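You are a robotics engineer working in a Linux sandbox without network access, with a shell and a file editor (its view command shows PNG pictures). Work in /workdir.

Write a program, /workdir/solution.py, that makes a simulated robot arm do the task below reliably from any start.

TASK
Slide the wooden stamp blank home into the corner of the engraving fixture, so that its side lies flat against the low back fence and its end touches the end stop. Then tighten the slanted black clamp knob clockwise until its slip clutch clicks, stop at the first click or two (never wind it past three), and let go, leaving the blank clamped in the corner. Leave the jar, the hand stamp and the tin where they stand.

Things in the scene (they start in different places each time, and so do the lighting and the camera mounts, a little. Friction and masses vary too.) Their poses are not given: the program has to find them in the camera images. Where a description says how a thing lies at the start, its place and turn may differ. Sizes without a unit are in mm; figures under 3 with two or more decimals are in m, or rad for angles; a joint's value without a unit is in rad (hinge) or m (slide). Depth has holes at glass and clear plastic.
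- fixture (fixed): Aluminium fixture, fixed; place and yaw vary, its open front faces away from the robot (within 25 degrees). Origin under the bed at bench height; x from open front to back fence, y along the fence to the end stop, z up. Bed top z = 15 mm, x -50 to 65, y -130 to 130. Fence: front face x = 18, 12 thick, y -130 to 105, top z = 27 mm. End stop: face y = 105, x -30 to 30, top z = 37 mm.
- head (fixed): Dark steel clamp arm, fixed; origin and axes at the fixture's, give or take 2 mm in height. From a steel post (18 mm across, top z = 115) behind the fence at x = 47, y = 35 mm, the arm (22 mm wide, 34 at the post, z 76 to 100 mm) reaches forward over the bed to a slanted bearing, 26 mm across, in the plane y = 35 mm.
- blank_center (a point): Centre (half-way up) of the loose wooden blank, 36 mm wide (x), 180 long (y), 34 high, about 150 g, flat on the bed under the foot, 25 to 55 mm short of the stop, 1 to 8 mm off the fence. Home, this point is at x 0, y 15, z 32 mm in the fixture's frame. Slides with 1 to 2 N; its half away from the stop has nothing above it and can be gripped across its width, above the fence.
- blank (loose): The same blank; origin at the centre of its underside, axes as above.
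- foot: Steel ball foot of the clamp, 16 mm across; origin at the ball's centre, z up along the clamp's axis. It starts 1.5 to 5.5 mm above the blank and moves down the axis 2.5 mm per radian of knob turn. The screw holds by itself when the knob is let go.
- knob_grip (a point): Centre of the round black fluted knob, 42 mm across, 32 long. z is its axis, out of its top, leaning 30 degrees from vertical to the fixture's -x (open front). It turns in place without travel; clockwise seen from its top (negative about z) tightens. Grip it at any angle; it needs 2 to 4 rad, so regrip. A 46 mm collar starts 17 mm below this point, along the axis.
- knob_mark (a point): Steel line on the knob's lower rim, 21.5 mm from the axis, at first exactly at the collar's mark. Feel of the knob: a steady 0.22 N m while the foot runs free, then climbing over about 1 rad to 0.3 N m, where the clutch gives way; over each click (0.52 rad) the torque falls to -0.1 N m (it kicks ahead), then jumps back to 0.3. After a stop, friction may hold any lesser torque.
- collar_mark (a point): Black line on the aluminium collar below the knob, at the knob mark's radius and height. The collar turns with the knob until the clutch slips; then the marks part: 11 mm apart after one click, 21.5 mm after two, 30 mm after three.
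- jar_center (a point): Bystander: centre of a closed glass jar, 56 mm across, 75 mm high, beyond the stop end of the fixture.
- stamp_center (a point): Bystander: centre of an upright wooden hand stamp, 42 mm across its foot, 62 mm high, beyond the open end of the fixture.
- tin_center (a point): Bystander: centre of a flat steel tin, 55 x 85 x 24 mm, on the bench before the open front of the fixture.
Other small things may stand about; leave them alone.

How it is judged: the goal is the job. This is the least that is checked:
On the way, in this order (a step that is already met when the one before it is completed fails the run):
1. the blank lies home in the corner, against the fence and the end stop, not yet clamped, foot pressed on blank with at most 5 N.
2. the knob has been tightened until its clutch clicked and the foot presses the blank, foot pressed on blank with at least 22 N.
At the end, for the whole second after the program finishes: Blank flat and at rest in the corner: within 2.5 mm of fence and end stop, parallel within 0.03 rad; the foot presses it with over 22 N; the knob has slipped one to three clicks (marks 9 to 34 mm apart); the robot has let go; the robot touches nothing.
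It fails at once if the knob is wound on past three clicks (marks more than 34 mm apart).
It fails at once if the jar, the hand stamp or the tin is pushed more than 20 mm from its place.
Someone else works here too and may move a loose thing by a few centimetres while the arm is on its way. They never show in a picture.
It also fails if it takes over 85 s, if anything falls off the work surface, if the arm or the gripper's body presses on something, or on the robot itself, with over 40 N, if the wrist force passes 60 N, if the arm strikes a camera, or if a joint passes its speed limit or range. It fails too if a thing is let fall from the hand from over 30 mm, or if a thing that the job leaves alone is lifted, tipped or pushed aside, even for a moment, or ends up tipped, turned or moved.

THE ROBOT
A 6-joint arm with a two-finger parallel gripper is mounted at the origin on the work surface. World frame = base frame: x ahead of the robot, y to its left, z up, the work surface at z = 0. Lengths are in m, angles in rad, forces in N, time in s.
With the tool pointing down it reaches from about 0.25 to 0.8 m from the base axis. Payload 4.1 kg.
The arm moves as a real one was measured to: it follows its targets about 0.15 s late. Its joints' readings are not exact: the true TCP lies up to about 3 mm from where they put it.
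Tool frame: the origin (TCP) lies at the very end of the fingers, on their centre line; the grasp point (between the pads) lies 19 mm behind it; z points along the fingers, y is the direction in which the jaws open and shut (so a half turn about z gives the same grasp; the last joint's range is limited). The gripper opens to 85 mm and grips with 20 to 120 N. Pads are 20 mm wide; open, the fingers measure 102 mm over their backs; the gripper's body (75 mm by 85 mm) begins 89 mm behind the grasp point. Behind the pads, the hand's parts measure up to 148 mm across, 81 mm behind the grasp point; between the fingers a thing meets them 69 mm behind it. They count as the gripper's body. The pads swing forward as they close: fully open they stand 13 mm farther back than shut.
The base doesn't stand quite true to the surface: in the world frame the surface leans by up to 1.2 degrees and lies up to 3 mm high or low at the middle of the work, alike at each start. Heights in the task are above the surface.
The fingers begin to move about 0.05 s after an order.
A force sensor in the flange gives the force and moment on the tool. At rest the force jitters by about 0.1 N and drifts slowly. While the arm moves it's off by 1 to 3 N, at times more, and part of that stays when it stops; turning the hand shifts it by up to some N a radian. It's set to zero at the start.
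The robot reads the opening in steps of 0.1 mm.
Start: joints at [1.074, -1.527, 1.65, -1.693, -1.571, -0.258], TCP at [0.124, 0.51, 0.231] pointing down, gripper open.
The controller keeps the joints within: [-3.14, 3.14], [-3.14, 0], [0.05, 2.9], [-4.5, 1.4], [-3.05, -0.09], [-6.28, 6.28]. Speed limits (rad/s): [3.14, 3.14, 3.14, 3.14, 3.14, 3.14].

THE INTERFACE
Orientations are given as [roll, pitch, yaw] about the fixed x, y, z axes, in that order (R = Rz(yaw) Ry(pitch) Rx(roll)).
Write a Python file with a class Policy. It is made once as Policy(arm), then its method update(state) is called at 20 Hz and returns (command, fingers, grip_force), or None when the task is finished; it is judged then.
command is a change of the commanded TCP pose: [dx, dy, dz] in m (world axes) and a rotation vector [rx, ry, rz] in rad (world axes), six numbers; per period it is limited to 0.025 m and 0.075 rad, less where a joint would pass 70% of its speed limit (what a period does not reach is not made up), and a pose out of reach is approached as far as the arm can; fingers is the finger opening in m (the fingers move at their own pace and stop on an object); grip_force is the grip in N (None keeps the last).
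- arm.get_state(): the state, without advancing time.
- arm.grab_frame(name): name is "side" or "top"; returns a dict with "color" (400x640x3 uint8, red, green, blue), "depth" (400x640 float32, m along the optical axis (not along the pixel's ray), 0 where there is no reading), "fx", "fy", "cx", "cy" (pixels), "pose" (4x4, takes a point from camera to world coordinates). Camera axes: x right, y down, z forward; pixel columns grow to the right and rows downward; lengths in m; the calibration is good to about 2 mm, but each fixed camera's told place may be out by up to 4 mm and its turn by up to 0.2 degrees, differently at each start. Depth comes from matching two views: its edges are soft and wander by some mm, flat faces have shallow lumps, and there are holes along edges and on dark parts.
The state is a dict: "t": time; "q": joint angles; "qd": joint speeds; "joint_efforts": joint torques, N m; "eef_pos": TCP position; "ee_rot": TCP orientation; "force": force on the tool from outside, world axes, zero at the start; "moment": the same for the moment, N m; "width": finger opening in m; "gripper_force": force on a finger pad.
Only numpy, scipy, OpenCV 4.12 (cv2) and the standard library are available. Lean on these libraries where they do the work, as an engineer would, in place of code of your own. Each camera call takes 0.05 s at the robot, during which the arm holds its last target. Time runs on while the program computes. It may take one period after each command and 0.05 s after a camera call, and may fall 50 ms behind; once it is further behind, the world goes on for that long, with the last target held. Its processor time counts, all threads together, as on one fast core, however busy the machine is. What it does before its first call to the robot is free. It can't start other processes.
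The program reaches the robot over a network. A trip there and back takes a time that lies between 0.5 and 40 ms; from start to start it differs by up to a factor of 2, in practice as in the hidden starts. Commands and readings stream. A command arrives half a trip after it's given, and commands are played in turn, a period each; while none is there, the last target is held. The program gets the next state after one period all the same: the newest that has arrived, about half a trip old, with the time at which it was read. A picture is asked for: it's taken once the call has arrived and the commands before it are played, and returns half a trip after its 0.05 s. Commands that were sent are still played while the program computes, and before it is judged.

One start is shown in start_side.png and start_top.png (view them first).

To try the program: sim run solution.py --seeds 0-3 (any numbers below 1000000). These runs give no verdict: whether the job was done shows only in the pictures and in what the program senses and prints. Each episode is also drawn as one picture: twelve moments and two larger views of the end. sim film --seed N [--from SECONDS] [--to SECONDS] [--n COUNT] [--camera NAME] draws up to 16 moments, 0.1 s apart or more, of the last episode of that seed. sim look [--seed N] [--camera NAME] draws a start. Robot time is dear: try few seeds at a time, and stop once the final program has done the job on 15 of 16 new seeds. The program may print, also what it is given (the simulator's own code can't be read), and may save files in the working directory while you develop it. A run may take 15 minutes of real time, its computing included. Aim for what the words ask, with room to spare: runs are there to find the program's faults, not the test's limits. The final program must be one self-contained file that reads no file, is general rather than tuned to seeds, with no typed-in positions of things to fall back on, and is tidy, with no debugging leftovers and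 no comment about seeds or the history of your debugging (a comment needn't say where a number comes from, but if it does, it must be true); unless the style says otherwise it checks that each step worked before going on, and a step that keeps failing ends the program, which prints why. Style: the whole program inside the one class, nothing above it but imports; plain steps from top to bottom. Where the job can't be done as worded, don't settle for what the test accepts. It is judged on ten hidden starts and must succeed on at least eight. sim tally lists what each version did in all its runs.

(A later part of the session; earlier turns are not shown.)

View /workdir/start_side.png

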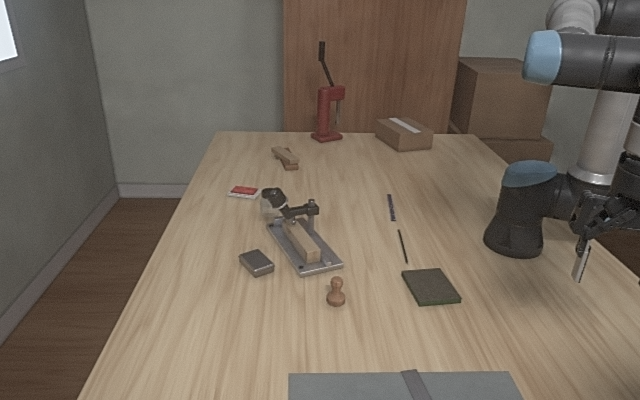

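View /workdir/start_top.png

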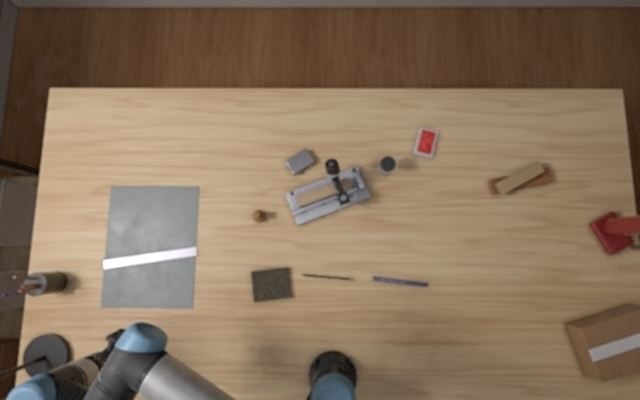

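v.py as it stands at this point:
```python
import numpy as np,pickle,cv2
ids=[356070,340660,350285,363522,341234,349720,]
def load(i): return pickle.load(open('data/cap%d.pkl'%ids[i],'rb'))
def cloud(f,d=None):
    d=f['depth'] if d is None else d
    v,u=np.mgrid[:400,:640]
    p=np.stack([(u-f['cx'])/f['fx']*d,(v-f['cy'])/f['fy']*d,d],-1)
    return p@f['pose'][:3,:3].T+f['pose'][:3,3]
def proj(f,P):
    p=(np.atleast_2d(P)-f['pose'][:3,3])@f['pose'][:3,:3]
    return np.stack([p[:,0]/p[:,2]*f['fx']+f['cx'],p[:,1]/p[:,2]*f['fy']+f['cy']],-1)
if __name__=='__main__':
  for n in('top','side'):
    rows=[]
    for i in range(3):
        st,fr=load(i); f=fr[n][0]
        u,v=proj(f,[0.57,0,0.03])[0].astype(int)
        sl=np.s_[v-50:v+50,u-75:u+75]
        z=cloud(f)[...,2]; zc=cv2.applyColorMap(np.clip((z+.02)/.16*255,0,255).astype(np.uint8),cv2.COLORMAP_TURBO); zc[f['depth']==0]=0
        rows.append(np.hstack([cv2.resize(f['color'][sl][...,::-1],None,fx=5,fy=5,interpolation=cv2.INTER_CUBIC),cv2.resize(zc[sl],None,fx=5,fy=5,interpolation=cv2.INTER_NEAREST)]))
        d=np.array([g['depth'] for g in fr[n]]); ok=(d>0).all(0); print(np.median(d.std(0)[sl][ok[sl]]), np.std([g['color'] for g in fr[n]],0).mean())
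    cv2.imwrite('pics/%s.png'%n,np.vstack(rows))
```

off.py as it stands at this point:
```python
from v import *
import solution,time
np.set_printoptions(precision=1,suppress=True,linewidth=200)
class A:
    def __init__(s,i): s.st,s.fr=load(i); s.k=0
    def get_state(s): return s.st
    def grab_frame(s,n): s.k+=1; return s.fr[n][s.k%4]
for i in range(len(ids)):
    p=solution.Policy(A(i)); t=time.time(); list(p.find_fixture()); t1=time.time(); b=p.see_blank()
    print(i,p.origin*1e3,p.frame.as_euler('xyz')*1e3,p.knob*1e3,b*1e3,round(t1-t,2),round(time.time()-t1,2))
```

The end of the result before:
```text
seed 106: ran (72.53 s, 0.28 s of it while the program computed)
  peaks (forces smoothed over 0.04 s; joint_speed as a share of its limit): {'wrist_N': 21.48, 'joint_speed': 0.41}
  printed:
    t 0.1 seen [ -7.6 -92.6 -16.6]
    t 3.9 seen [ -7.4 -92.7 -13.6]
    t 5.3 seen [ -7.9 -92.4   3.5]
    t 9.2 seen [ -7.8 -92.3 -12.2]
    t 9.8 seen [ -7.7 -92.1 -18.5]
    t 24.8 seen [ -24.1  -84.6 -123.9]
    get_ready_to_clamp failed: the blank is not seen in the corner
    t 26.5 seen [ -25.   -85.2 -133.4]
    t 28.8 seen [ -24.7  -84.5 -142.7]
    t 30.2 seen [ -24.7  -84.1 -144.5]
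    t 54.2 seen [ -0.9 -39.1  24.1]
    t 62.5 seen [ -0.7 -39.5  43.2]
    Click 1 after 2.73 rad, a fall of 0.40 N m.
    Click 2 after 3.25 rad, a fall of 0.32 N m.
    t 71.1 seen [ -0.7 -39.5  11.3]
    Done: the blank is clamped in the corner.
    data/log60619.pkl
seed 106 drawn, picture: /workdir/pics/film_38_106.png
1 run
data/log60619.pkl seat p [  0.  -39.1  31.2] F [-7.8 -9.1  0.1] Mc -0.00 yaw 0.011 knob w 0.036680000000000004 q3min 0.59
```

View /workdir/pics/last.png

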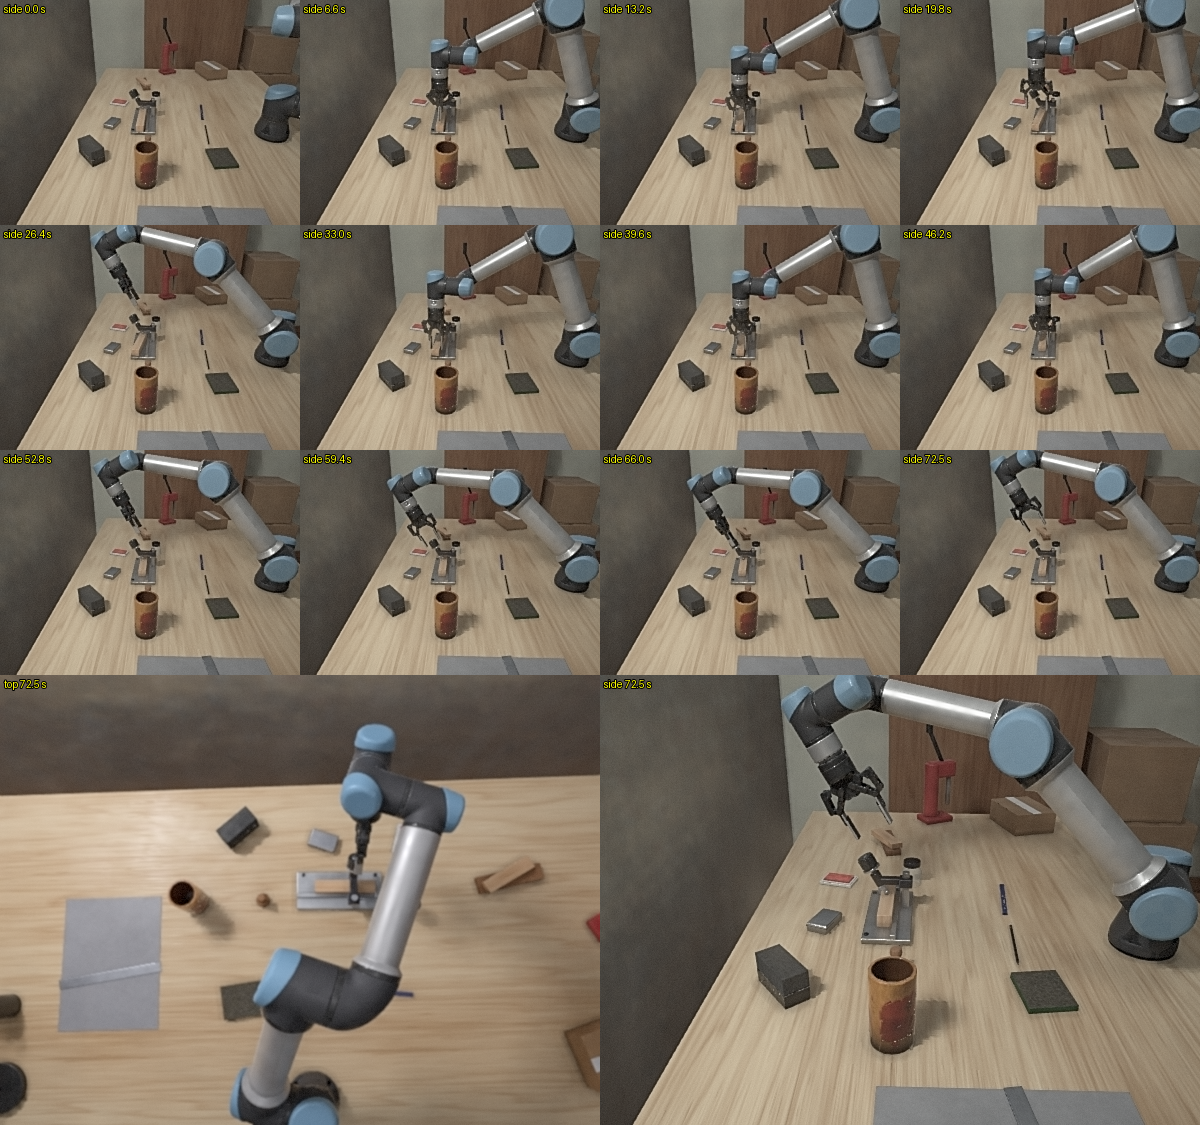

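```bash
cd /workdir; cat > h.py <<'E'
from v import *
import solution
from off import A
for i in range(len(ids)):
    p=solution.Policy(A(i)); list(p.find_fixture()); P=p.cloud('top'); Q=p.frame.inv().apply(P-p.origin)
    k=~((abs(Q[:,0])<.1)&(abs(Q[:,1])<.14))&(P[:,0]>.3); h=np.sort(Q[k,2])[-8]; j=np.argsort(Q[k,2])[-8]
    print(i,round(h,3),P[k][j].round(2)*1e3,Q[k][j].round(2)*1e3)
E
sed -i 's/^for i in range(len(ids)):/for i in range(len(ids) if __name__=="__main__" else 0):/' off.py; python3 h.py; cat solution.py
```

```text
0 0.08 [ 550. -100.   80.] [ 40. 200.  80.]
1 0.075 [ 610. -200.   80.] [ 10. 230.  80.]
2 0.08 [ 440. -200.   80.] [  0. 220.  80.]
3 0.076 [ 500. -220.   80.] [ 10. 230.  80.]
4 0.08 [ 460. -110.   80.] [ 20. 240.  80.]
5 0.076 [440. -80.  80.] [ 10. 230.  80.]
6 0.076 [ 440. -180.   80.] [-30. 230.  80.]
7 0.077 [480. -40.  80.] [ 10. 210.  80.]
8 0.076 [ 540. -140.   80.] [ -0. 190.  80.]
9 0.082 [ 680. -250.   80.] [-20. 230.  80.]
10 0.078 [ 410. -230.   80.] [ 30. 220.  80.]
11 0.077 [ 340. -120.   70.] [ 20. 210.  80.]
12 0.077 [510. -60.  80.] [-20. 220.  80.]
13 0.079 [ 400. -150.   80.] [-10. 230.  80.]
14 0.144 [540. 330. 140.] [-150. -230.  140.]
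15 0.077 [ 390. -140.   80.] [ 40. 240.  80.]
16 0.076 [ 570. -260.   80.] [  0. 220.  80.]
17 0.145 [580. 380. 150.] [   0. -520.  150.]
18 0.076 [ 380. -170.   70.] [ 40. 240.  80.]
19 0.075 [410. -30.  70.] [ 30. 230.  80.]
20 0.143 [550. 310. 140.] [ -40. -380.  140.]
21 0.08 [ 490. -110.   80.] [ 70. 180.  80.]
import cv2
import numpy as np
from scipy.optimize import least_squares
from scipy.spatial.transform import Rotation


class Policy:
    """Seats the blank in the fixture's corner and tightens the clamp to its second click.

    The steps are generators that yield one command per period and raise RuntimeError
    when they did not work. Unless named otherwise, places are in the fixture's frame.
    """

    PERIOD = 0.05
    TRIES = 3

    # Shapes, as boxes [x0, x1, y0, y1, z0, z1].
    FIXTURE = 1e-3 * np.array([[-50, 65, -130, 130, -20, 15],   # bed
                               [18, 30, -130, 105, 0, 27],      # fence
                               [-30, 30, 105, 117, 0, 37],      # end stop
                               [-25, 47, 24, 46, 76, 100],      # clamp arm
                               [30, 64, 18, 52, 76, 100]])      # its block at the post
    BLANK = 1e-3 * np.array([-18, 18, -90, 90, 0, 49])          # about its centre, down to the bench
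    BLANK_TOP = BLANK[5]
    GRIP_OFFSET = 0.055                                         # the blank is held this far behind its centre
    HOME = np.array([0.0, 0.015 - GRIP_OFFSET])                 # where that spot is when the blank is seated
    KNOB_AXIS = np.array([-0.5, 0.0, np.sqrt(0.75)])
    CLICK = 0.52                                                # rad of slip per click

    # The hand.
    DOWN = Rotation.from_matrix([[0, -1, 0], [-1, 0, 0], [0, 0, -1]])   # jaws across the blank
    SLANT = Rotation.from_euler("y", -30, degrees=True) * DOWN          # along the knob's axis
    SENSOR_LEVER = 0.28     # from the force sensor to the pads
    TRAVEL_HEIGHT = 0.21

    def __init__(self, arm):
        self.arm = arm
        self.state = arm.get_state()
        self.pos = np.array(self.state["eef_pos"])                      # commanded pose, world frame
        self.rot = Rotation.from_euler("xyz", self.state["ee_rot"])
        self.fingers, self.grip = 0.085, 20.0
        self.zero = np.zeros(6)                                         # of force and moment
        self.origin, self.frame = np.zeros(3), Rotation.identity()      # of the fixture, once found
        self.side_view = None                                           # its pose as the side camera has it
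        self.knob = None
        self.steps = self.job()

    def update(self, state):
        self.state = state
        return next(self.steps, None)

    # ------------------------------------------------------------------ the job

    def job(self):
        try:
            yield from self.retry(self.find_fixture)
            yield from self.retry(self.touch_blank, recover=self.let_go)
            yield from self.retry(self.get_ready_to_clamp, recover=self.let_go)
        except RuntimeError as why:
            print("Stopped:", why)
            return
        try:
            yield from self.tighten()
            yield from self.let_go()
            self.check_blank_home()
            print("Done: the blank is clamped in the corner.")
        except RuntimeError as why:
            print("Stopped:", why)
            yield from self.let_go()

    def retry(self, step, recover=None):
        for _ in range(self.TRIES):
            try:
                return (yield from step())
            except RuntimeError as why:
                print(f"{step.__name__} failed: {why}")
            if recover:
                yield from recover()
        raise RuntimeError(f"{step.__name__} failed {self.TRIES} times")

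    def find_fixture(self):
        """Fits the fixture and the knob in each camera and takes the mean of the two."""
        yield from self.wait(0.1)
        top, side = self.cloud("top"), self.cloud("side")
        guess = self.search_fixture(top)
        by_top, by_side = self.fit_fixture(top, guess), self.fit_fixture(side, guess)
        if np.linalg.norm(by_top[:3] - by_side[:3]) > 0.02 or abs(by_top[5] - by_side[5]) > 0.05:
            raise RuntimeError("the cameras disagree about the fixture")
        self.origin, self.frame = self.placement((by_top + by_side) / 2)
        self.side_view = by_side
        self.knob = (self.fit_knob(self.local(top, by_top)) + self.fit_knob(self.local(side, by_side))) / 2

    def touch_blank(self):
        """Feels for the top of the blank, which corrects the height that the cameras gave."""
        self.fingers = 0.0
        yield from self.hover_over_blank()
        yield from self.move([*self.target()[:2], self.BLANK_TOP + 0.011], None, 0.06, guard=True)
        yield from self.tare()
        while self.force()[2] < 4.0:
            if self.target()[2] < self.BLANK_TOP - 0.012:
                raise RuntimeError("the fingers did not find the top of the blank")
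            yield self.step([0, 0, -0.005 * self.PERIOD])
        self.origin = self.origin + self.frame.apply([0, 0, self.tcp()[2] - self.BLANK_TOP])
        yield from self.move(self.target() + [0, 0, 0.03], None, 0.12)

    def get_ready_to_clamp(self):
        yield from self.grip_blank()
        yield from self.slide_blank_home()
        yield from self.let_go()
        yield from self.reach_knob()
        self.check_blank_home()
        yield from self.grip_knob()
        self.check_blank_home()

    def grip_blank(self):
        self.fingers = 0.07
        yield from self.hover_over_blank()
        yield from self.move([*self.target()[:2], 0.031], None, 0.06, guard=True)
        yield from self.close_on("blank", 0.036, 30.0)

    def slide_blank_home(self):
        """Lays the blank flat on the fence, runs it along to the stop and presses it into the corner."""
        yield from self.move(self.target(), self.DOWN, 0.02, guard=True)
        while self.force()[0] > -6.0:
            if self.target()[0] > 0.014:
                raise RuntimeError("the blank did not meet the fence")
            yield self.step([0.005 * self.PERIOD, 0, 0])
        for count in range(60):
            if count >= 10 and abs(self.moment_on_blank()) < 0.15:
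                break
            yield self.press_blank(on_fence=5.0)

        end = self.HOME[1]
        while self.force()[1] > -13.0:
            if self.target()[1] > end + 0.015:
                raise RuntimeError("the blank did not meet the end stop")
            yield self.press_blank(on_fence=3.0, speed=0.015 if self.target()[1] < end - 0.006 else 0.004)

        for _ in range(25):
            yield self.press_blank(on_fence=8.0, on_stop=9.0)
        if np.abs(self.tcp()[:2] - self.HOME).max() > 0.012:
            raise RuntimeError("the blank stuck short of the corner")
        if abs(self.moment_on_blank()) > 0.4:
            raise RuntimeError("the blank meets the fence with one end only")
        self.origin = self.origin + self.frame.apply([self.tcp()[0], 0, 0])     # the fence, as felt
        for _ in range(10):
            yield self.press_blank(on_fence=2.0, on_stop=2.0)

    def reach_knob(self):
        """Comes in astride the knob from the robot's side, which needs the least reach."""
        astride = Rotation.from_rotvec(self.KNOB_AXIS * np.pi / 2) * self.SLANT
        place = self.knob - 0.007 * self.KNOB_AXIS      # the fingertips stay well short of the collar
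        yield from self.move(self.knob + [0.035, 0, 0.06], astride, 0.2)
        yield from self.move(place, None, 0.09, guard=True)

    def grip_knob(self):
        """Two crossed grips bring the hand onto the knob's axis, so that turning puts no side load on it."""
        yield from self.close_on("knob", 0.038, 20.0)
        self.fingers = 0.07
        yield from self.wait(0.3)
        yield from self.move(self.target(), self.SLANT, 0.1, guard=True)
        yield from self.close_on("knob", 0.038, 50.0)

    def tighten(self):
        """Turns the knob in one sweep of the last joint. A click is a fall of torque and its return.

        Only changes of torque count, since the sensor's zero shifts as the hand turns. Vibration can
        trip the clutch while the foot still runs free; such a click is shallow and comes alone.
        It counts towards the limit, but does not show that the clamp is tight.
        """
        rate, change, full_fall = 0.025, 0.16, 0.32     # rad per period, N m, N m
        readings, recent = [], []
        clicks, tight = 0, False
        fell_at, clicked_at, dip = None, -np.inf, None
        while not (tight and clicks >= 2):
            yield self.step(self.give(), -rate * self.KNOB_AXIS)
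            readings.append(self.moment() @ self.KNOB_AXIS)
            torque, turned = np.median(readings[-3:]), len(readings) * rate
            if fell_at is None:
                recent = recent[-20:] + [torque]
                if torque < max(recent) - change:
                    fell_at, dip = turned, torque
            else:
                dip = min(dip, torque)
                if torque > dip + change and turned > max(fell_at + 0.15, clicked_at + 0.35):
                    clicks, fall = clicks + 1, max(recent) - dip
                    print(f"Click {clicks} after {turned:.2f} rad, a fall of {fall:.2f} N m.")
                    tight = tight or fall > full_fall or turned - clicked_at < 1.8 * self.CLICK
                    fell_at, clicked_at, recent = None, turned, []
                elif turned > fell_at + 1.3 * self.CLICK:
                    raise RuntimeError("the torque fell and did not return")
            if clicks == 3 and not tight:
                raise RuntimeError("the clutch slips before the foot is down")
            if turned - clicks * self.CLICK > 5.0:
                raise RuntimeError("the clutch did not click")
            if torque > 1.0 or np.linalg.norm(self.force()) > 30.0:
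                raise RuntimeError("the knob is jammed")
        yield from self.wait(0.4)

    def let_go(self):
        """Opens the hand and lifts it clear; from the knob it also draws back towards the robot."""
        self.fingers = 0.085
        yield from self.wait(0.5)
        x, y, _ = self.target()
        at_knob = y > 0.01
        yield from self.move([self.knob[0] + 0.025 if at_knob else x, y, self.TRAVEL_HEIGHT], None, 0.2)
        yield from self.wait(0.2)

    def check_blank_home(self):
        spot, yaw = self.see_blank()
        if np.abs(spot - self.HOME).max() > 0.005 or abs(yaw) > 0.1:
            raise RuntimeError("the blank is not seen in the corner")

    # ------------------------------------------------------------------ moving and feeling

    def step(self, shift=(0, 0, 0), turn=(0, 0, 0)):
        """The command for one period."""
        shift, turn = self.frame.apply(np.array([shift, turn], float))
        self.pos = self.pos + shift
        self.rot = Rotation.from_rotvec(turn) * self.rot
        return np.r_[shift, turn], self.fingers, self.grip

    def wait(self, seconds):
        for _ in range(round(seconds / self.PERIOD)):
            yield self.step()

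    def move(self, place, rot, speed, guard=False):
        """A smooth straight move; rot None keeps the orientation. A guarded move stops at a touch."""
        shift = place - self.target()
        turn = np.zeros(3) if rot is None else (rot * self.rot.inv() * self.frame).as_rotvec()
        seconds = np.pi / 2 * max(np.linalg.norm(shift) / speed, np.linalg.norm(turn) / 1.3, 0.15)
        shares = np.diff(0.5 - 0.5 * np.cos(np.linspace(0, np.pi, int(seconds / self.PERIOD) + 2)))
        before = self.force()
        for share in np.r_[shares, np.zeros(4)]:
            if guard and np.linalg.norm(self.force() - before) > 12.0:
                yield self.step(np.clip(self.tcp() - self.target(), -0.014, 0.014))
                raise RuntimeError("the hand bumped into something")
            yield self.step(share * shift, share * turn)
        if guard and np.linalg.norm(self.tcp() - self.target()) > 0.008:
            raise RuntimeError("the arm cannot reach the place")

    def hover_over_blank(self):
        """Goes over the blank's free half, and follows it if it has been moved meanwhile."""
        spot, yaw = self.see_blank()
        if self.target()[2] > self.TRAVEL_HEIGHT / 2:
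            yield from self.move([*spot, self.TRAVEL_HEIGHT], self.DOWN, 0.4)
            spot, yaw = self.see_blank()
        for _ in range(self.TRIES):
            skew = yaw if abs(yaw) > 0.07 else 0.0      # a small yaw is mostly the camera's error
            rot = Rotation.from_euler("z", skew) * self.DOWN
            yield from self.move([*spot, self.BLANK_TOP + 0.03], rot, 0.2, guard=True)
            spot, yaw = self.see_blank()
            if np.linalg.norm(spot - self.target()[:2]) < 0.004:
                return
        raise RuntimeError("the blank does not stay in one place")

    def give(self, pressing=(0, 0, 0)):
        """The shift that yields to all force but the wanted one; less along the tool, where the arm is stiff."""
        excess, tool = self.force() + pressing, self.tool_axis()
        return 2e-5 * (excess - 0.75 * (excess @ tool) * tool)

    def press_blank(self, on_fence, on_stop=0.0, speed=None):
        """One period of pressing with the given forces, or of sliding towards the stop at a speed.

        The blank is kept lightly on the bed and may swing about its centre, so that it lies flat.
        """
        shift = self.give(pressing=[on_fence, on_stop, -1.5])
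        if speed:
            shift[1] = speed * self.PERIOD
        swing = 0.002 * self.moment_on_blank()
        return self.step(shift + [swing * self.GRIP_OFFSET, 0, 0], [0, 0, swing])

    def close_on(self, name, width, grip):
        """Closes slowly and gives way, so that the hand ends up centred between its pads."""
        self.fingers, self.grip = width + 0.02, 20.0
        yield from self.tare()
        for self.fingers in np.linspace(width + 0.02, width - 0.004, 30):
            yield self.step(self.give())
        self.fingers, self.grip = 0.0, grip
        for _ in range(20):
            yield self.step(self.give())
        if abs(self.state["width"] - width) > 0.005:
            raise RuntimeError(f"the fingers closed to {self.state['width'] * 1e3:.0f} mm, not on the {name}")

    def tare(self):
        yield from self.wait(0.15)
        readings = []
        for _ in range(4):
            yield self.step()
            readings.append(np.r_[self.state["force"], self.state["moment"]])
        self.zero = np.mean(readings, axis=0)

    def target(self):
        return self.frame.inv().apply(self.pos - self.origin)

    def tcp(self):
        return self.frame.inv().apply(self.state["eef_pos"] - self.origin)

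    def tool_axis(self):
        return (self.frame.inv() * self.rot).apply([0, 0, 1])

    def moment(self):
        return self.frame.inv().apply(self.state["moment"] - self.zero[3:])

    def moment_on_blank(self):
        """About the upright through the held blank's centre."""
        return self.moment()[2] + self.GRIP_OFFSET * self.force()[0]

    def force(self):
        """Force on the pads. Across the tool it is taken from the moment, which drifts far less."""
        tool = self.tool_axis()
        along = self.frame.inv().apply(self.state["force"] - self.zero[:3]) @ tool
        return along * tool + np.cross(self.moment(), tool) / self.SENSOR_LEVER

    # ------------------------------------------------------------------ seeing

    def cloud(self, camera):
        """World points over the work area, from the mean of a few depth images."""
        shots = [self.arm.grab_frame(camera) for _ in range(3)]
        depth = np.array([shot["depth"] for shot in shots])
        count = (depth > 0).sum(axis=0)
        v, u = np.nonzero(count >= 2)
        z, lens = depth.sum(axis=0)[v, u] / count[v, u], shots[0]
        points = np.c_[(u - lens["cx"]) / lens["fx"] * z, (v - lens["cy"]) / lens["fy"] * z, z]
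        points = points @ lens["pose"][:3, :3].T + lens["pose"][:3, 3]
        return self.inside(points, [0.22, 0.9, -0.5, 0.5, -0.04, 0.24])

    @staticmethod
    def inside(points, box):
        return points[((points > box[0::2]) & (points < box[1::2])).all(axis=1)]

    @staticmethod
    def placement(pose):
        """Origin and rotation for a pose [x, y, z, bench slope in x, bench slope in y, yaw]."""
        return pose[:3], Rotation.from_rotvec([pose[4], -pose[3], 0]) * Rotation.from_euler("z", pose[5])

    def local(self, points, pose):
        origin, frame = self.placement(pose)
        return (points - origin) @ frame.as_matrix()

    @staticmethod
    def fit_bench(points):
        """The plane z = a x + b y + c, as [a, b, c]."""
        terms, z = np.c_[points[::7, :2], np.ones(len(points[::7]))], points[::7, 2]
        plane = np.array([0, 0, np.median(z)])
        for band in (0.015, 0.008, 0.005, 0.004):
            near = abs(terms @ plane - z) < band
            plane = np.linalg.lstsq(terms[near], z[near], rcond=None)[0]
        return plane

    def search_fixture(self, points):
        """Rough x, y and yaw of the fixture, by matching its outline in a height map."""
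        cell, half = 0.004, 42
        plane, corner = self.fit_bench(points), points[:, :2].min(axis=0)
        index = ((points[:, :2] - corner) / cell).astype(int)
        heights = np.zeros(index.max(axis=0) + 1, np.float32)
        np.maximum.at(heights, tuple(index.T), points[:, 2] - points[:, :2] @ plane[:2] - plane[2])
        heights = np.sqrt(cv2.medianBlur(heights, 3))
        rough_blank, rough_knob = [-0.022, 0.014, -0.115, 0.065, 0, 0.049], [-0.07, -0.025, 0.014, 0.056, 0, 0.15]
        across, along = np.mgrid[-half:half + 1, -half:half + 1] * cell
        matches = []
        for yaw in np.radians(180 + np.arange(-33, 34, 3)):
            x, y = across * np.cos(yaw) + along * np.sin(yaw), along * np.cos(yaw) - across * np.sin(yaw)
            model = np.max([((x > x0) & (x < x1) & (y > y0) & (y < y1)) * top
                            for x0, x1, y0, y1, _, top in [*self.FIXTURE, rough_blank, rough_knob]], axis=0)
            mask = np.float32((abs(x - 0.0075) < 0.075) & (abs(y) < 0.145))
            cost = cv2.matchTemplate(heights, np.float32(np.sqrt(model)), cv2.TM_SQDIFF, mask=mask)
            best = np.array(np.unravel_index(cost.argmin(), cost.shape))
            matches.append((cost.min() / mask.sum(), *(corner + (best + half + 0.5) * cell), yaw))
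        cost, x, y, yaw = min(matches)
        if cost > 0.005:
            raise RuntimeError("nothing on the bench looks like the fixture")
        return x, y, yaw

    def fit_fixture(self, points, guess):
        """The fixture's pose, fitted together with the blank that lies on it."""
        plane, (x, y, yaw) = self.fit_bench(points), guess
        pose = lambda p: np.r_[p[:3], plane[:2], p[3]]
        start = [x, y, plane @ [x, y, 1], yaw, -0.004, -0.025, 0]
        x, y, z = self.local(points, pose(start)).T
        points = points[(abs(x - 0.0075) < 0.072) & (abs(y) < 0.145) & (z < 0.065)]
        return pose(self.fit(lambda p: self.scene_distance(self.local(points, pose(p)), p[4:]), start))

    def fit_knob(self, points):
        points = self.inside(points, [-0.11, 0.01, -0.005, 0.075, 0.125, 0.2])
        if len(points) < 40:
            raise RuntimeError("the knob is not seen")

        def distance(centre):
            along = (points - centre) @ self.KNOB_AXIS
            radius = np.linalg.norm(points - centre - np.outer(along, self.KNOB_AXIS), axis=1)
            return self.box_distance(np.c_[radius, along], np.array([-0.021, 0.021, -0.025, 0.016]))

        return self.fit(distance, points.mean(axis=0) - [0, 0, 0.01])

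    def see_blank(self):
        """The spot to hold the blank by (x, y) and its yaw, from the side camera, which sees under the hand."""
        points = self.inside(self.local(self.cloud("side"), self.side_view), [-0.07, 0.035, -0.19, 0.01, 0.005, 0.056])
        top = points[points[:, 2] > 0.042]
        top = top[np.argsort(-top[:, 1])]
        top = max(np.split(top, np.nonzero(np.diff(top[:, 1]) < -0.008)[0] + 1), key=len)
        if len(top) < 60:
            raise RuntimeError("the blank is not seen")
        end = np.percentile(top[:, 1], 4)
        points = points[points[:, 1] > end - 0.015]
        start = [np.median(top[:, 0]), end + self.BLANK[3], 0]
        x, y, yaw = self.fit(lambda p: self.scene_distance(points, p), start)
        return np.array([x + self.GRIP_OFFSET * np.sin(yaw), y - self.GRIP_OFFSET * np.cos(yaw)]), yaw

    def scene_distance(self, points, blank):
        """Signed distance to the bench, the fixture, and the blank at [x, y, yaw]."""
        on_blank = (points - [blank[0], blank[1], 0]) @ Rotation.from_euler("z", blank[2]).as_matrix()
        return np.min([points[:, 2], self.box_distance(on_blank, self.BLANK),
                       *(self.box_distance(points, box) for box in self.FIXTURE)], axis=0)

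    @staticmethod
    def box_distance(points, box):
        out = np.maximum(box[0::2] - points, points - box[1::2])
        return np.linalg.norm(np.maximum(out, 0), axis=1) + np.minimum(out.max(axis=1), 0)

    @staticmethod
    def fit(distance, start):
        return least_squares(distance, start, loss="soft_l1", f_scale=0.002, x_scale="jac", max_nfev=30).x
```

```bash
cd /workdir; python3 - <<'E'
s=open('solution.py').read()
s=s.replace('''        for self.fingers in np.linspace(width + 0.02, width - 0.004, 30):
''','''        for opening in np.linspace(width + 0.02, width - 0.004, 30):
            self.fingers = opening
''')
s=s.replace('''        points = self.inside(self.local(self.cloud("side"), self.side_view), [-0.07, 0.035, -0.19, 0.01, 0.005, 0.056])
''','''        points = self.local(self.cloud("side"), self.side_view)
        points = self.inside(points, [-0.07, 0.035, -0.19, 0.01, 0.005, 0.056])
''')
s=s.replace('''        top = max(np.split(top''','''        # Keep the longest unbroken run along y: a bystander may stand beyond the blank's end.
        top = max(np.split(top''')
open('solution.py','w').write(s)
E
sim run solution.py --seeds 200-207 | tee o1.txt
```

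```text
seed 200: ran (48.78 s, 0.32 s of it while the program computed)
  peaks (forces smoothed over 0.04 s; joint_speed as a share of its limit): {'wrist_N': 14.97, 'joint_speed': 0.41}
  printed:
    Click 1 after 3.05 rad, a fall of 0.42 N m.
    Click 2 after 3.60 rad, a fall of 0.39 N m.
    Done: the blank is clamped in the corner.
seed 201: ran (45.23 s, 0.33 s of it while the program computed)
  peaks (forces smoothed over 0.04 s; joint_speed as a share of its limit): {'wrist_N': 15.97, 'joint_speed': 0.41}
  printed:
    Click 1 after 2.35 rad, a fall of 0.37 N m.
    Click 2 after 3.10 rad, a fall of 0.44 N m.
    Done: the blank is clamped in the corner.
seed 202: ran (46.28 s, 0.33 s of it while the program computed)
  peaks (forces smoothed over 0.04 s; joint_speed as a share of its limit): {'wrist_N': 21.58, 'joint_speed': 0.41}
  printed:
    Click 1 after 2.65 rad, a fall of 0.30 N m.
    Click 2 after 3.35 rad, a fall of 0.34 N m.
    Done: the blank is clamped in the corner.
seed 203: ran (46.13 s, 0.38 s of it while the program computed)
  peaks (forces smoothed over 0.04 s; joint_speed as a share of its limit): {'wrist_N': 15.23, 'joint_speed': 0.44}
  printed:
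    Click 1 after 3.18 rad, a fall of 0.43 N m.
    Click 2 after 3.70 rad, a fall of 0.42 N m.
    Done: the blank is clamped in the corner.
seed 204: ran (44.78 s, 0.38 s of it while the program computed)
  peaks (forces smoothed over 0.04 s; joint_speed as a share of its limit): {'wrist_N': 21.03, 'joint_speed': 0.43}
  printed:
    Click 1 after 2.33 rad, a fall of 0.46 N m.
    Click 2 after 3.00 rad, a fall of 0.44 N m.
    Done: the blank is clamped in the corner.
seed 205: ran (46.27 s, 0.34 s of it while the program computed)
  peaks (forces smoothed over 0.04 s; joint_speed as a share of its limit): {'wrist_N': 15.83, 'joint_speed': 0.43}
  printed:
    Click 1 after 3.03 rad, a fall of 0.42 N m.
    Click 2 after 3.45 rad, a fall of 0.47 N m.
    Done: the blank is clamped in the corner.
seed 206: ran (47.47 s, 0.28 s of it while the program computed)
  peaks (forces smoothed over 0.04 s; joint_speed as a share of its limit): {'wrist_N': 20.23, 'joint_speed': 0.41}
  printed:
    Click 1 after 3.43 rad, a fall of 0.45 N m.
    Click 2 after 4.00 rad, a fall of 0.43 N m.
    Done: the blank is clamped in the corner.
seed 207: ran (47.79 s, 0.33 s of it while the program computed)
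  peaks (forces smoothed over 0.04 s; joint_speed as a share of its limit): {'wrist_N': 15.5, 'joint_speed': 0.41}
  printed:
    Click 1 after 3.53 rad, a fall of 0.42 N m.
    Click 2 after 4.05 rad, a fall of 0.28 N m.
    Done: the blank is clamped in the corner.
seed 200 drawn, picture: /workdir/pics/film_46_200.png
seed 201 drawn, picture: /workdir/pics/film_46_201.png
seed 202 drawn, picture: /workdir/pics/film_46_202.png
seed 203 drawn, picture: /workdir/pics/film_46_203.png
seed 204 drawn, picture: /workdir/pics/film_46_204.png
seed 205 drawn, picture: /workdir/pics/film_46_205.png
seed 206 drawn, picture: /workdir/pics/film_46_206.png
seed 207 drawn, picture: /workdir/pics/film_46_207.png
8 run
```

```bash
cd /workdir; sim run solution.py --seeds 208-215 | tee o2.txt; sim tally; python3 - <<'E'
import cv2,glob,numpy as np
T=[]
for s in range(200,216):
    im=cv2.imread(sorted(glob.glob('pics/film_*_%d.png'%s))[-1]); T.append(cv2.resize(im[790:1030,740:1020],None,fx=1.45,fy=1.45,interpolation=cv2.INTER_CUBIC))
cv2.imwrite('pics/ends.png',np.vstack([np.hstack(T[i:i+4]) for i in range(0,16,4)]))
E
```

View /workdir/pics/ends.png

```text
seed 208: ran (49.94 s, 0.35 s of it while the program computed)
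  peaks (forces smoothed over 0.04 s; joint_speed as a share of its limit): {'wrist_N': 18.54, 'joint_speed': 0.41}
  printed:
    Click 1 after 3.50 rad, a fall of 0.42 N m.
    Click 2 after 4.12 rad, a fall of 0.44 N m.
    Done: the blank is clamped in the corner.
seed 209: ran (50.17 s, 0.34 s of it while the program computed)
  peaks (forces smoothed over 0.04 s; joint_speed as a share of its limit): {'wrist_N': 19.5, 'joint_speed': 0.44}
  printed:
    Click 1 after 3.18 rad, a fall of 0.36 N m.
    Click 2 after 3.90 rad, a fall of 0.37 N m.
    Done: the blank is clamped in the corner.
seed 210: ran (46.62 s, 0.43 s of it while the program computed)
  peaks (forces smoothed over 0.04 s; joint_speed as a share of its limit): {'wrist_N': 22.09, 'joint_speed': 0.41}
  printed:
    Click 1 after 2.83 rad, a fall of 0.39 N m.
    Click 2 after 3.43 rad, a fall of 0.45 N m.
    Done: the blank is clamped in the corner.
seed 211: ran (48.54 s, 0.36 s of it while the program computed)
  peaks (forces smoothed over 0.04 s; joint_speed as a share of its limit): {'wrist_N': 16.57, 'joint_speed': 0.41}
  printed:
    Click 1 after 3.45 rad, a fall of 0.33 N m.
    Click 2 after 4.20 rad, a fall of 0.44 N m.
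    Done: the blank is clamped in the corner.
seed 212: ran (48.98 s, 0.28 s of it while the program computed)
  peaks (forces smoothed over 0.04 s; joint_speed as a share of its limit): {'wrist_N': 20.56, 'joint_speed': 0.41}
  printed:
    Click 1 after 3.73 rad, a fall of 0.42 N m.
    Click 2 after 4.23 rad, a fall of 0.34 N m.
    Done: the blank is clamped in the corner.
seed 213: ran (49.27 s, 0.36 s of it while the program computed)
  peaks (forces smoothed over 0.04 s; joint_speed as a share of its limit): {'wrist_N': 15.55, 'joint_speed': 0.41}
  printed:
    Click 1 after 3.45 rad, a fall of 0.40 N m.
    Click 2 after 3.93 rad, a fall of 0.43 N m.
    Done: the blank is clamped in the corner.
seed 214: ran (47.97 s, 0.41 s of it while the program computed)
  peaks (forces smoothed over 0.04 s; joint_speed as a share of its limit): {'wrist_N': 15.62, 'joint_speed': 0.41}
  printed:
    Click 1 after 1.15 rad, a fall of 0.23 N m.
    Click 2 after 4.17 rad, a fall of 0.41 N m.
    Done: the blank is clamped in the corner.
seed 215: ran (47.57 s, 0.26 s of it while the program computed)
  peaks (forces smoothed over 0.04 s; joint_speed as a share of its limit): {'wrist_N': 18.19, 'joint_speed': 0.41}
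  printed:
    Click 1 after 2.93 rad, a fall of 0.41 N m.
    Click 2 after 3.50 rad, a fall of 0.43 N m.
    Done: the blank is clamped in the corner.
seed 208 drawn, picture: /workdir/pics/film_54_208.png
seed 209 drawn, picture: /workdir/pics/film_54_209.png
seed 210 drawn, picture: /workdir/pics/film_54_210.png
seed 211 drawn, picture: /workdir/pics/film_54_211.png
seed 212 drawn, picture: /workdir/pics/film_54_212.png
seed 213 drawn, picture: /workdir/pics/film_54_213.png
seed 214 drawn, picture: /workdir/pics/film_54_214.png
seed 215 drawn, picture: /workdir/pics/film_54_215.png
8 run
version 1, cap.py: 6 runs, on seeds 0-5; peak wrist force 0 N, highest fall 0 mm, largest shift of a thing to be left alone 0 mm
version 2, exp.py: 1 runs, on seeds 1; peak wrist force 15 N, highest fall 0 mm, largest shift of a thing to be left alone 0 mm
version 3, cap.py: 16 runs, on seeds 6-21; peak wrist force 0 N, highest fall 0 mm, largest shift of a thing to be left alone 0 mm
version 4, exp.py: 2 runs, on seeds 0-1; peak wrist force 24 N, highest fall 0 mm, largest shift of a thing to be left alone 0 mm
version 5, exp.py: 4 runs, on seeds 0,11,17-18; peak wrist force 21 N, highest fall 0 mm, largest shift of a thing to be left alone 0 mm
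version 6, exp.py: 1 runs, on seeds 0; peak wrist force 17 N, highest fall 0 mm, largest shift of a thing to be left alone 0 mm
version 7, exp.py: 1 runs, on seeds 0; peak wrist force 17 N, highest fall 0 mm, largest shift of a thing to be left alone 0 mm
version 8, exp.py: 6 runs, on seeds 100-105; peak wrist force 27 N, highest fall 0 mm, largest shift of a thing to be left alone 0 mm
version 9, exp.py: 1 runs, on seeds 106; peak wrist force 22 N, highest fall 0 mm, largest shift of a thing to be left alone 0 mm
version 10, solution.py as it stands: 16 runs, on seeds 200-215; peak wrist force 22 N, highest fall 0 mm, largest shift of a thing to be left alone 0 mm
```

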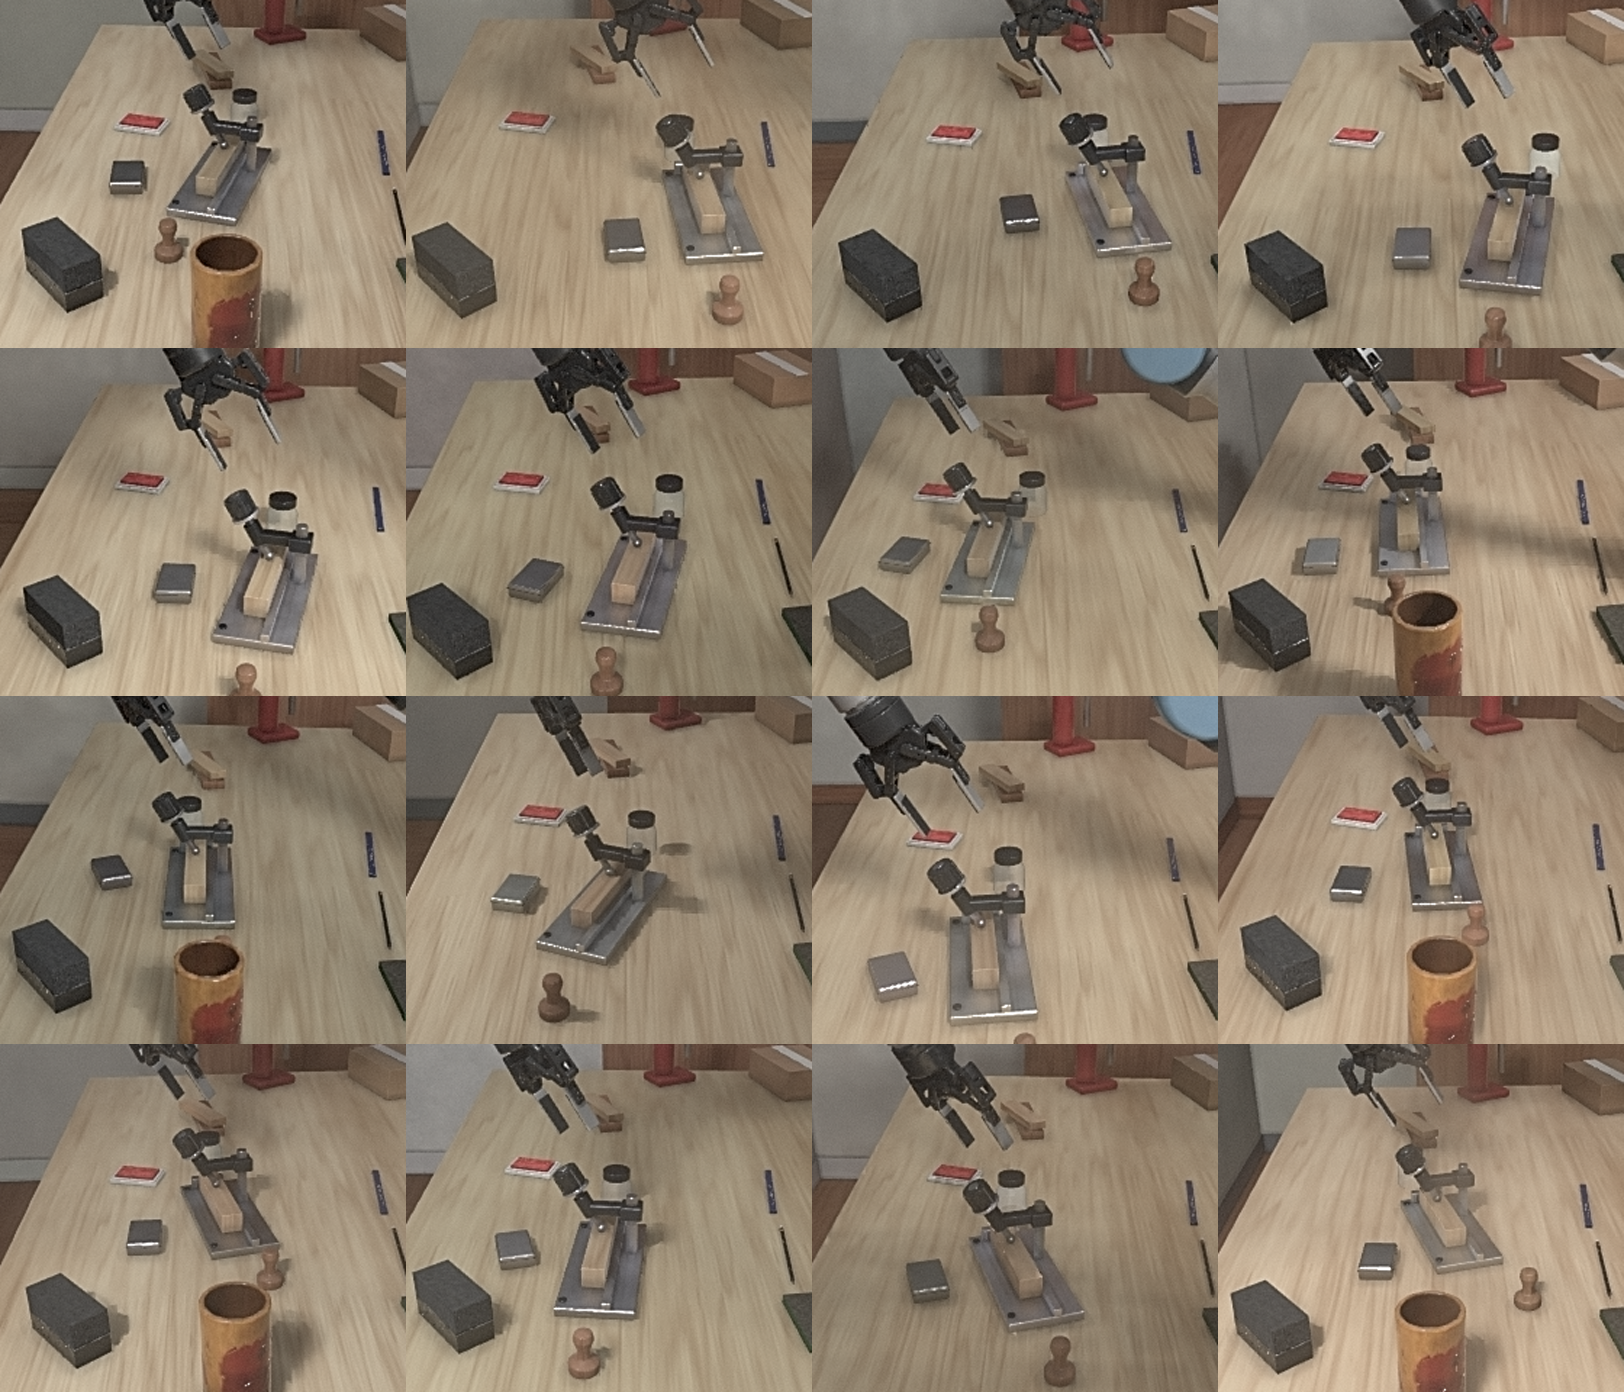

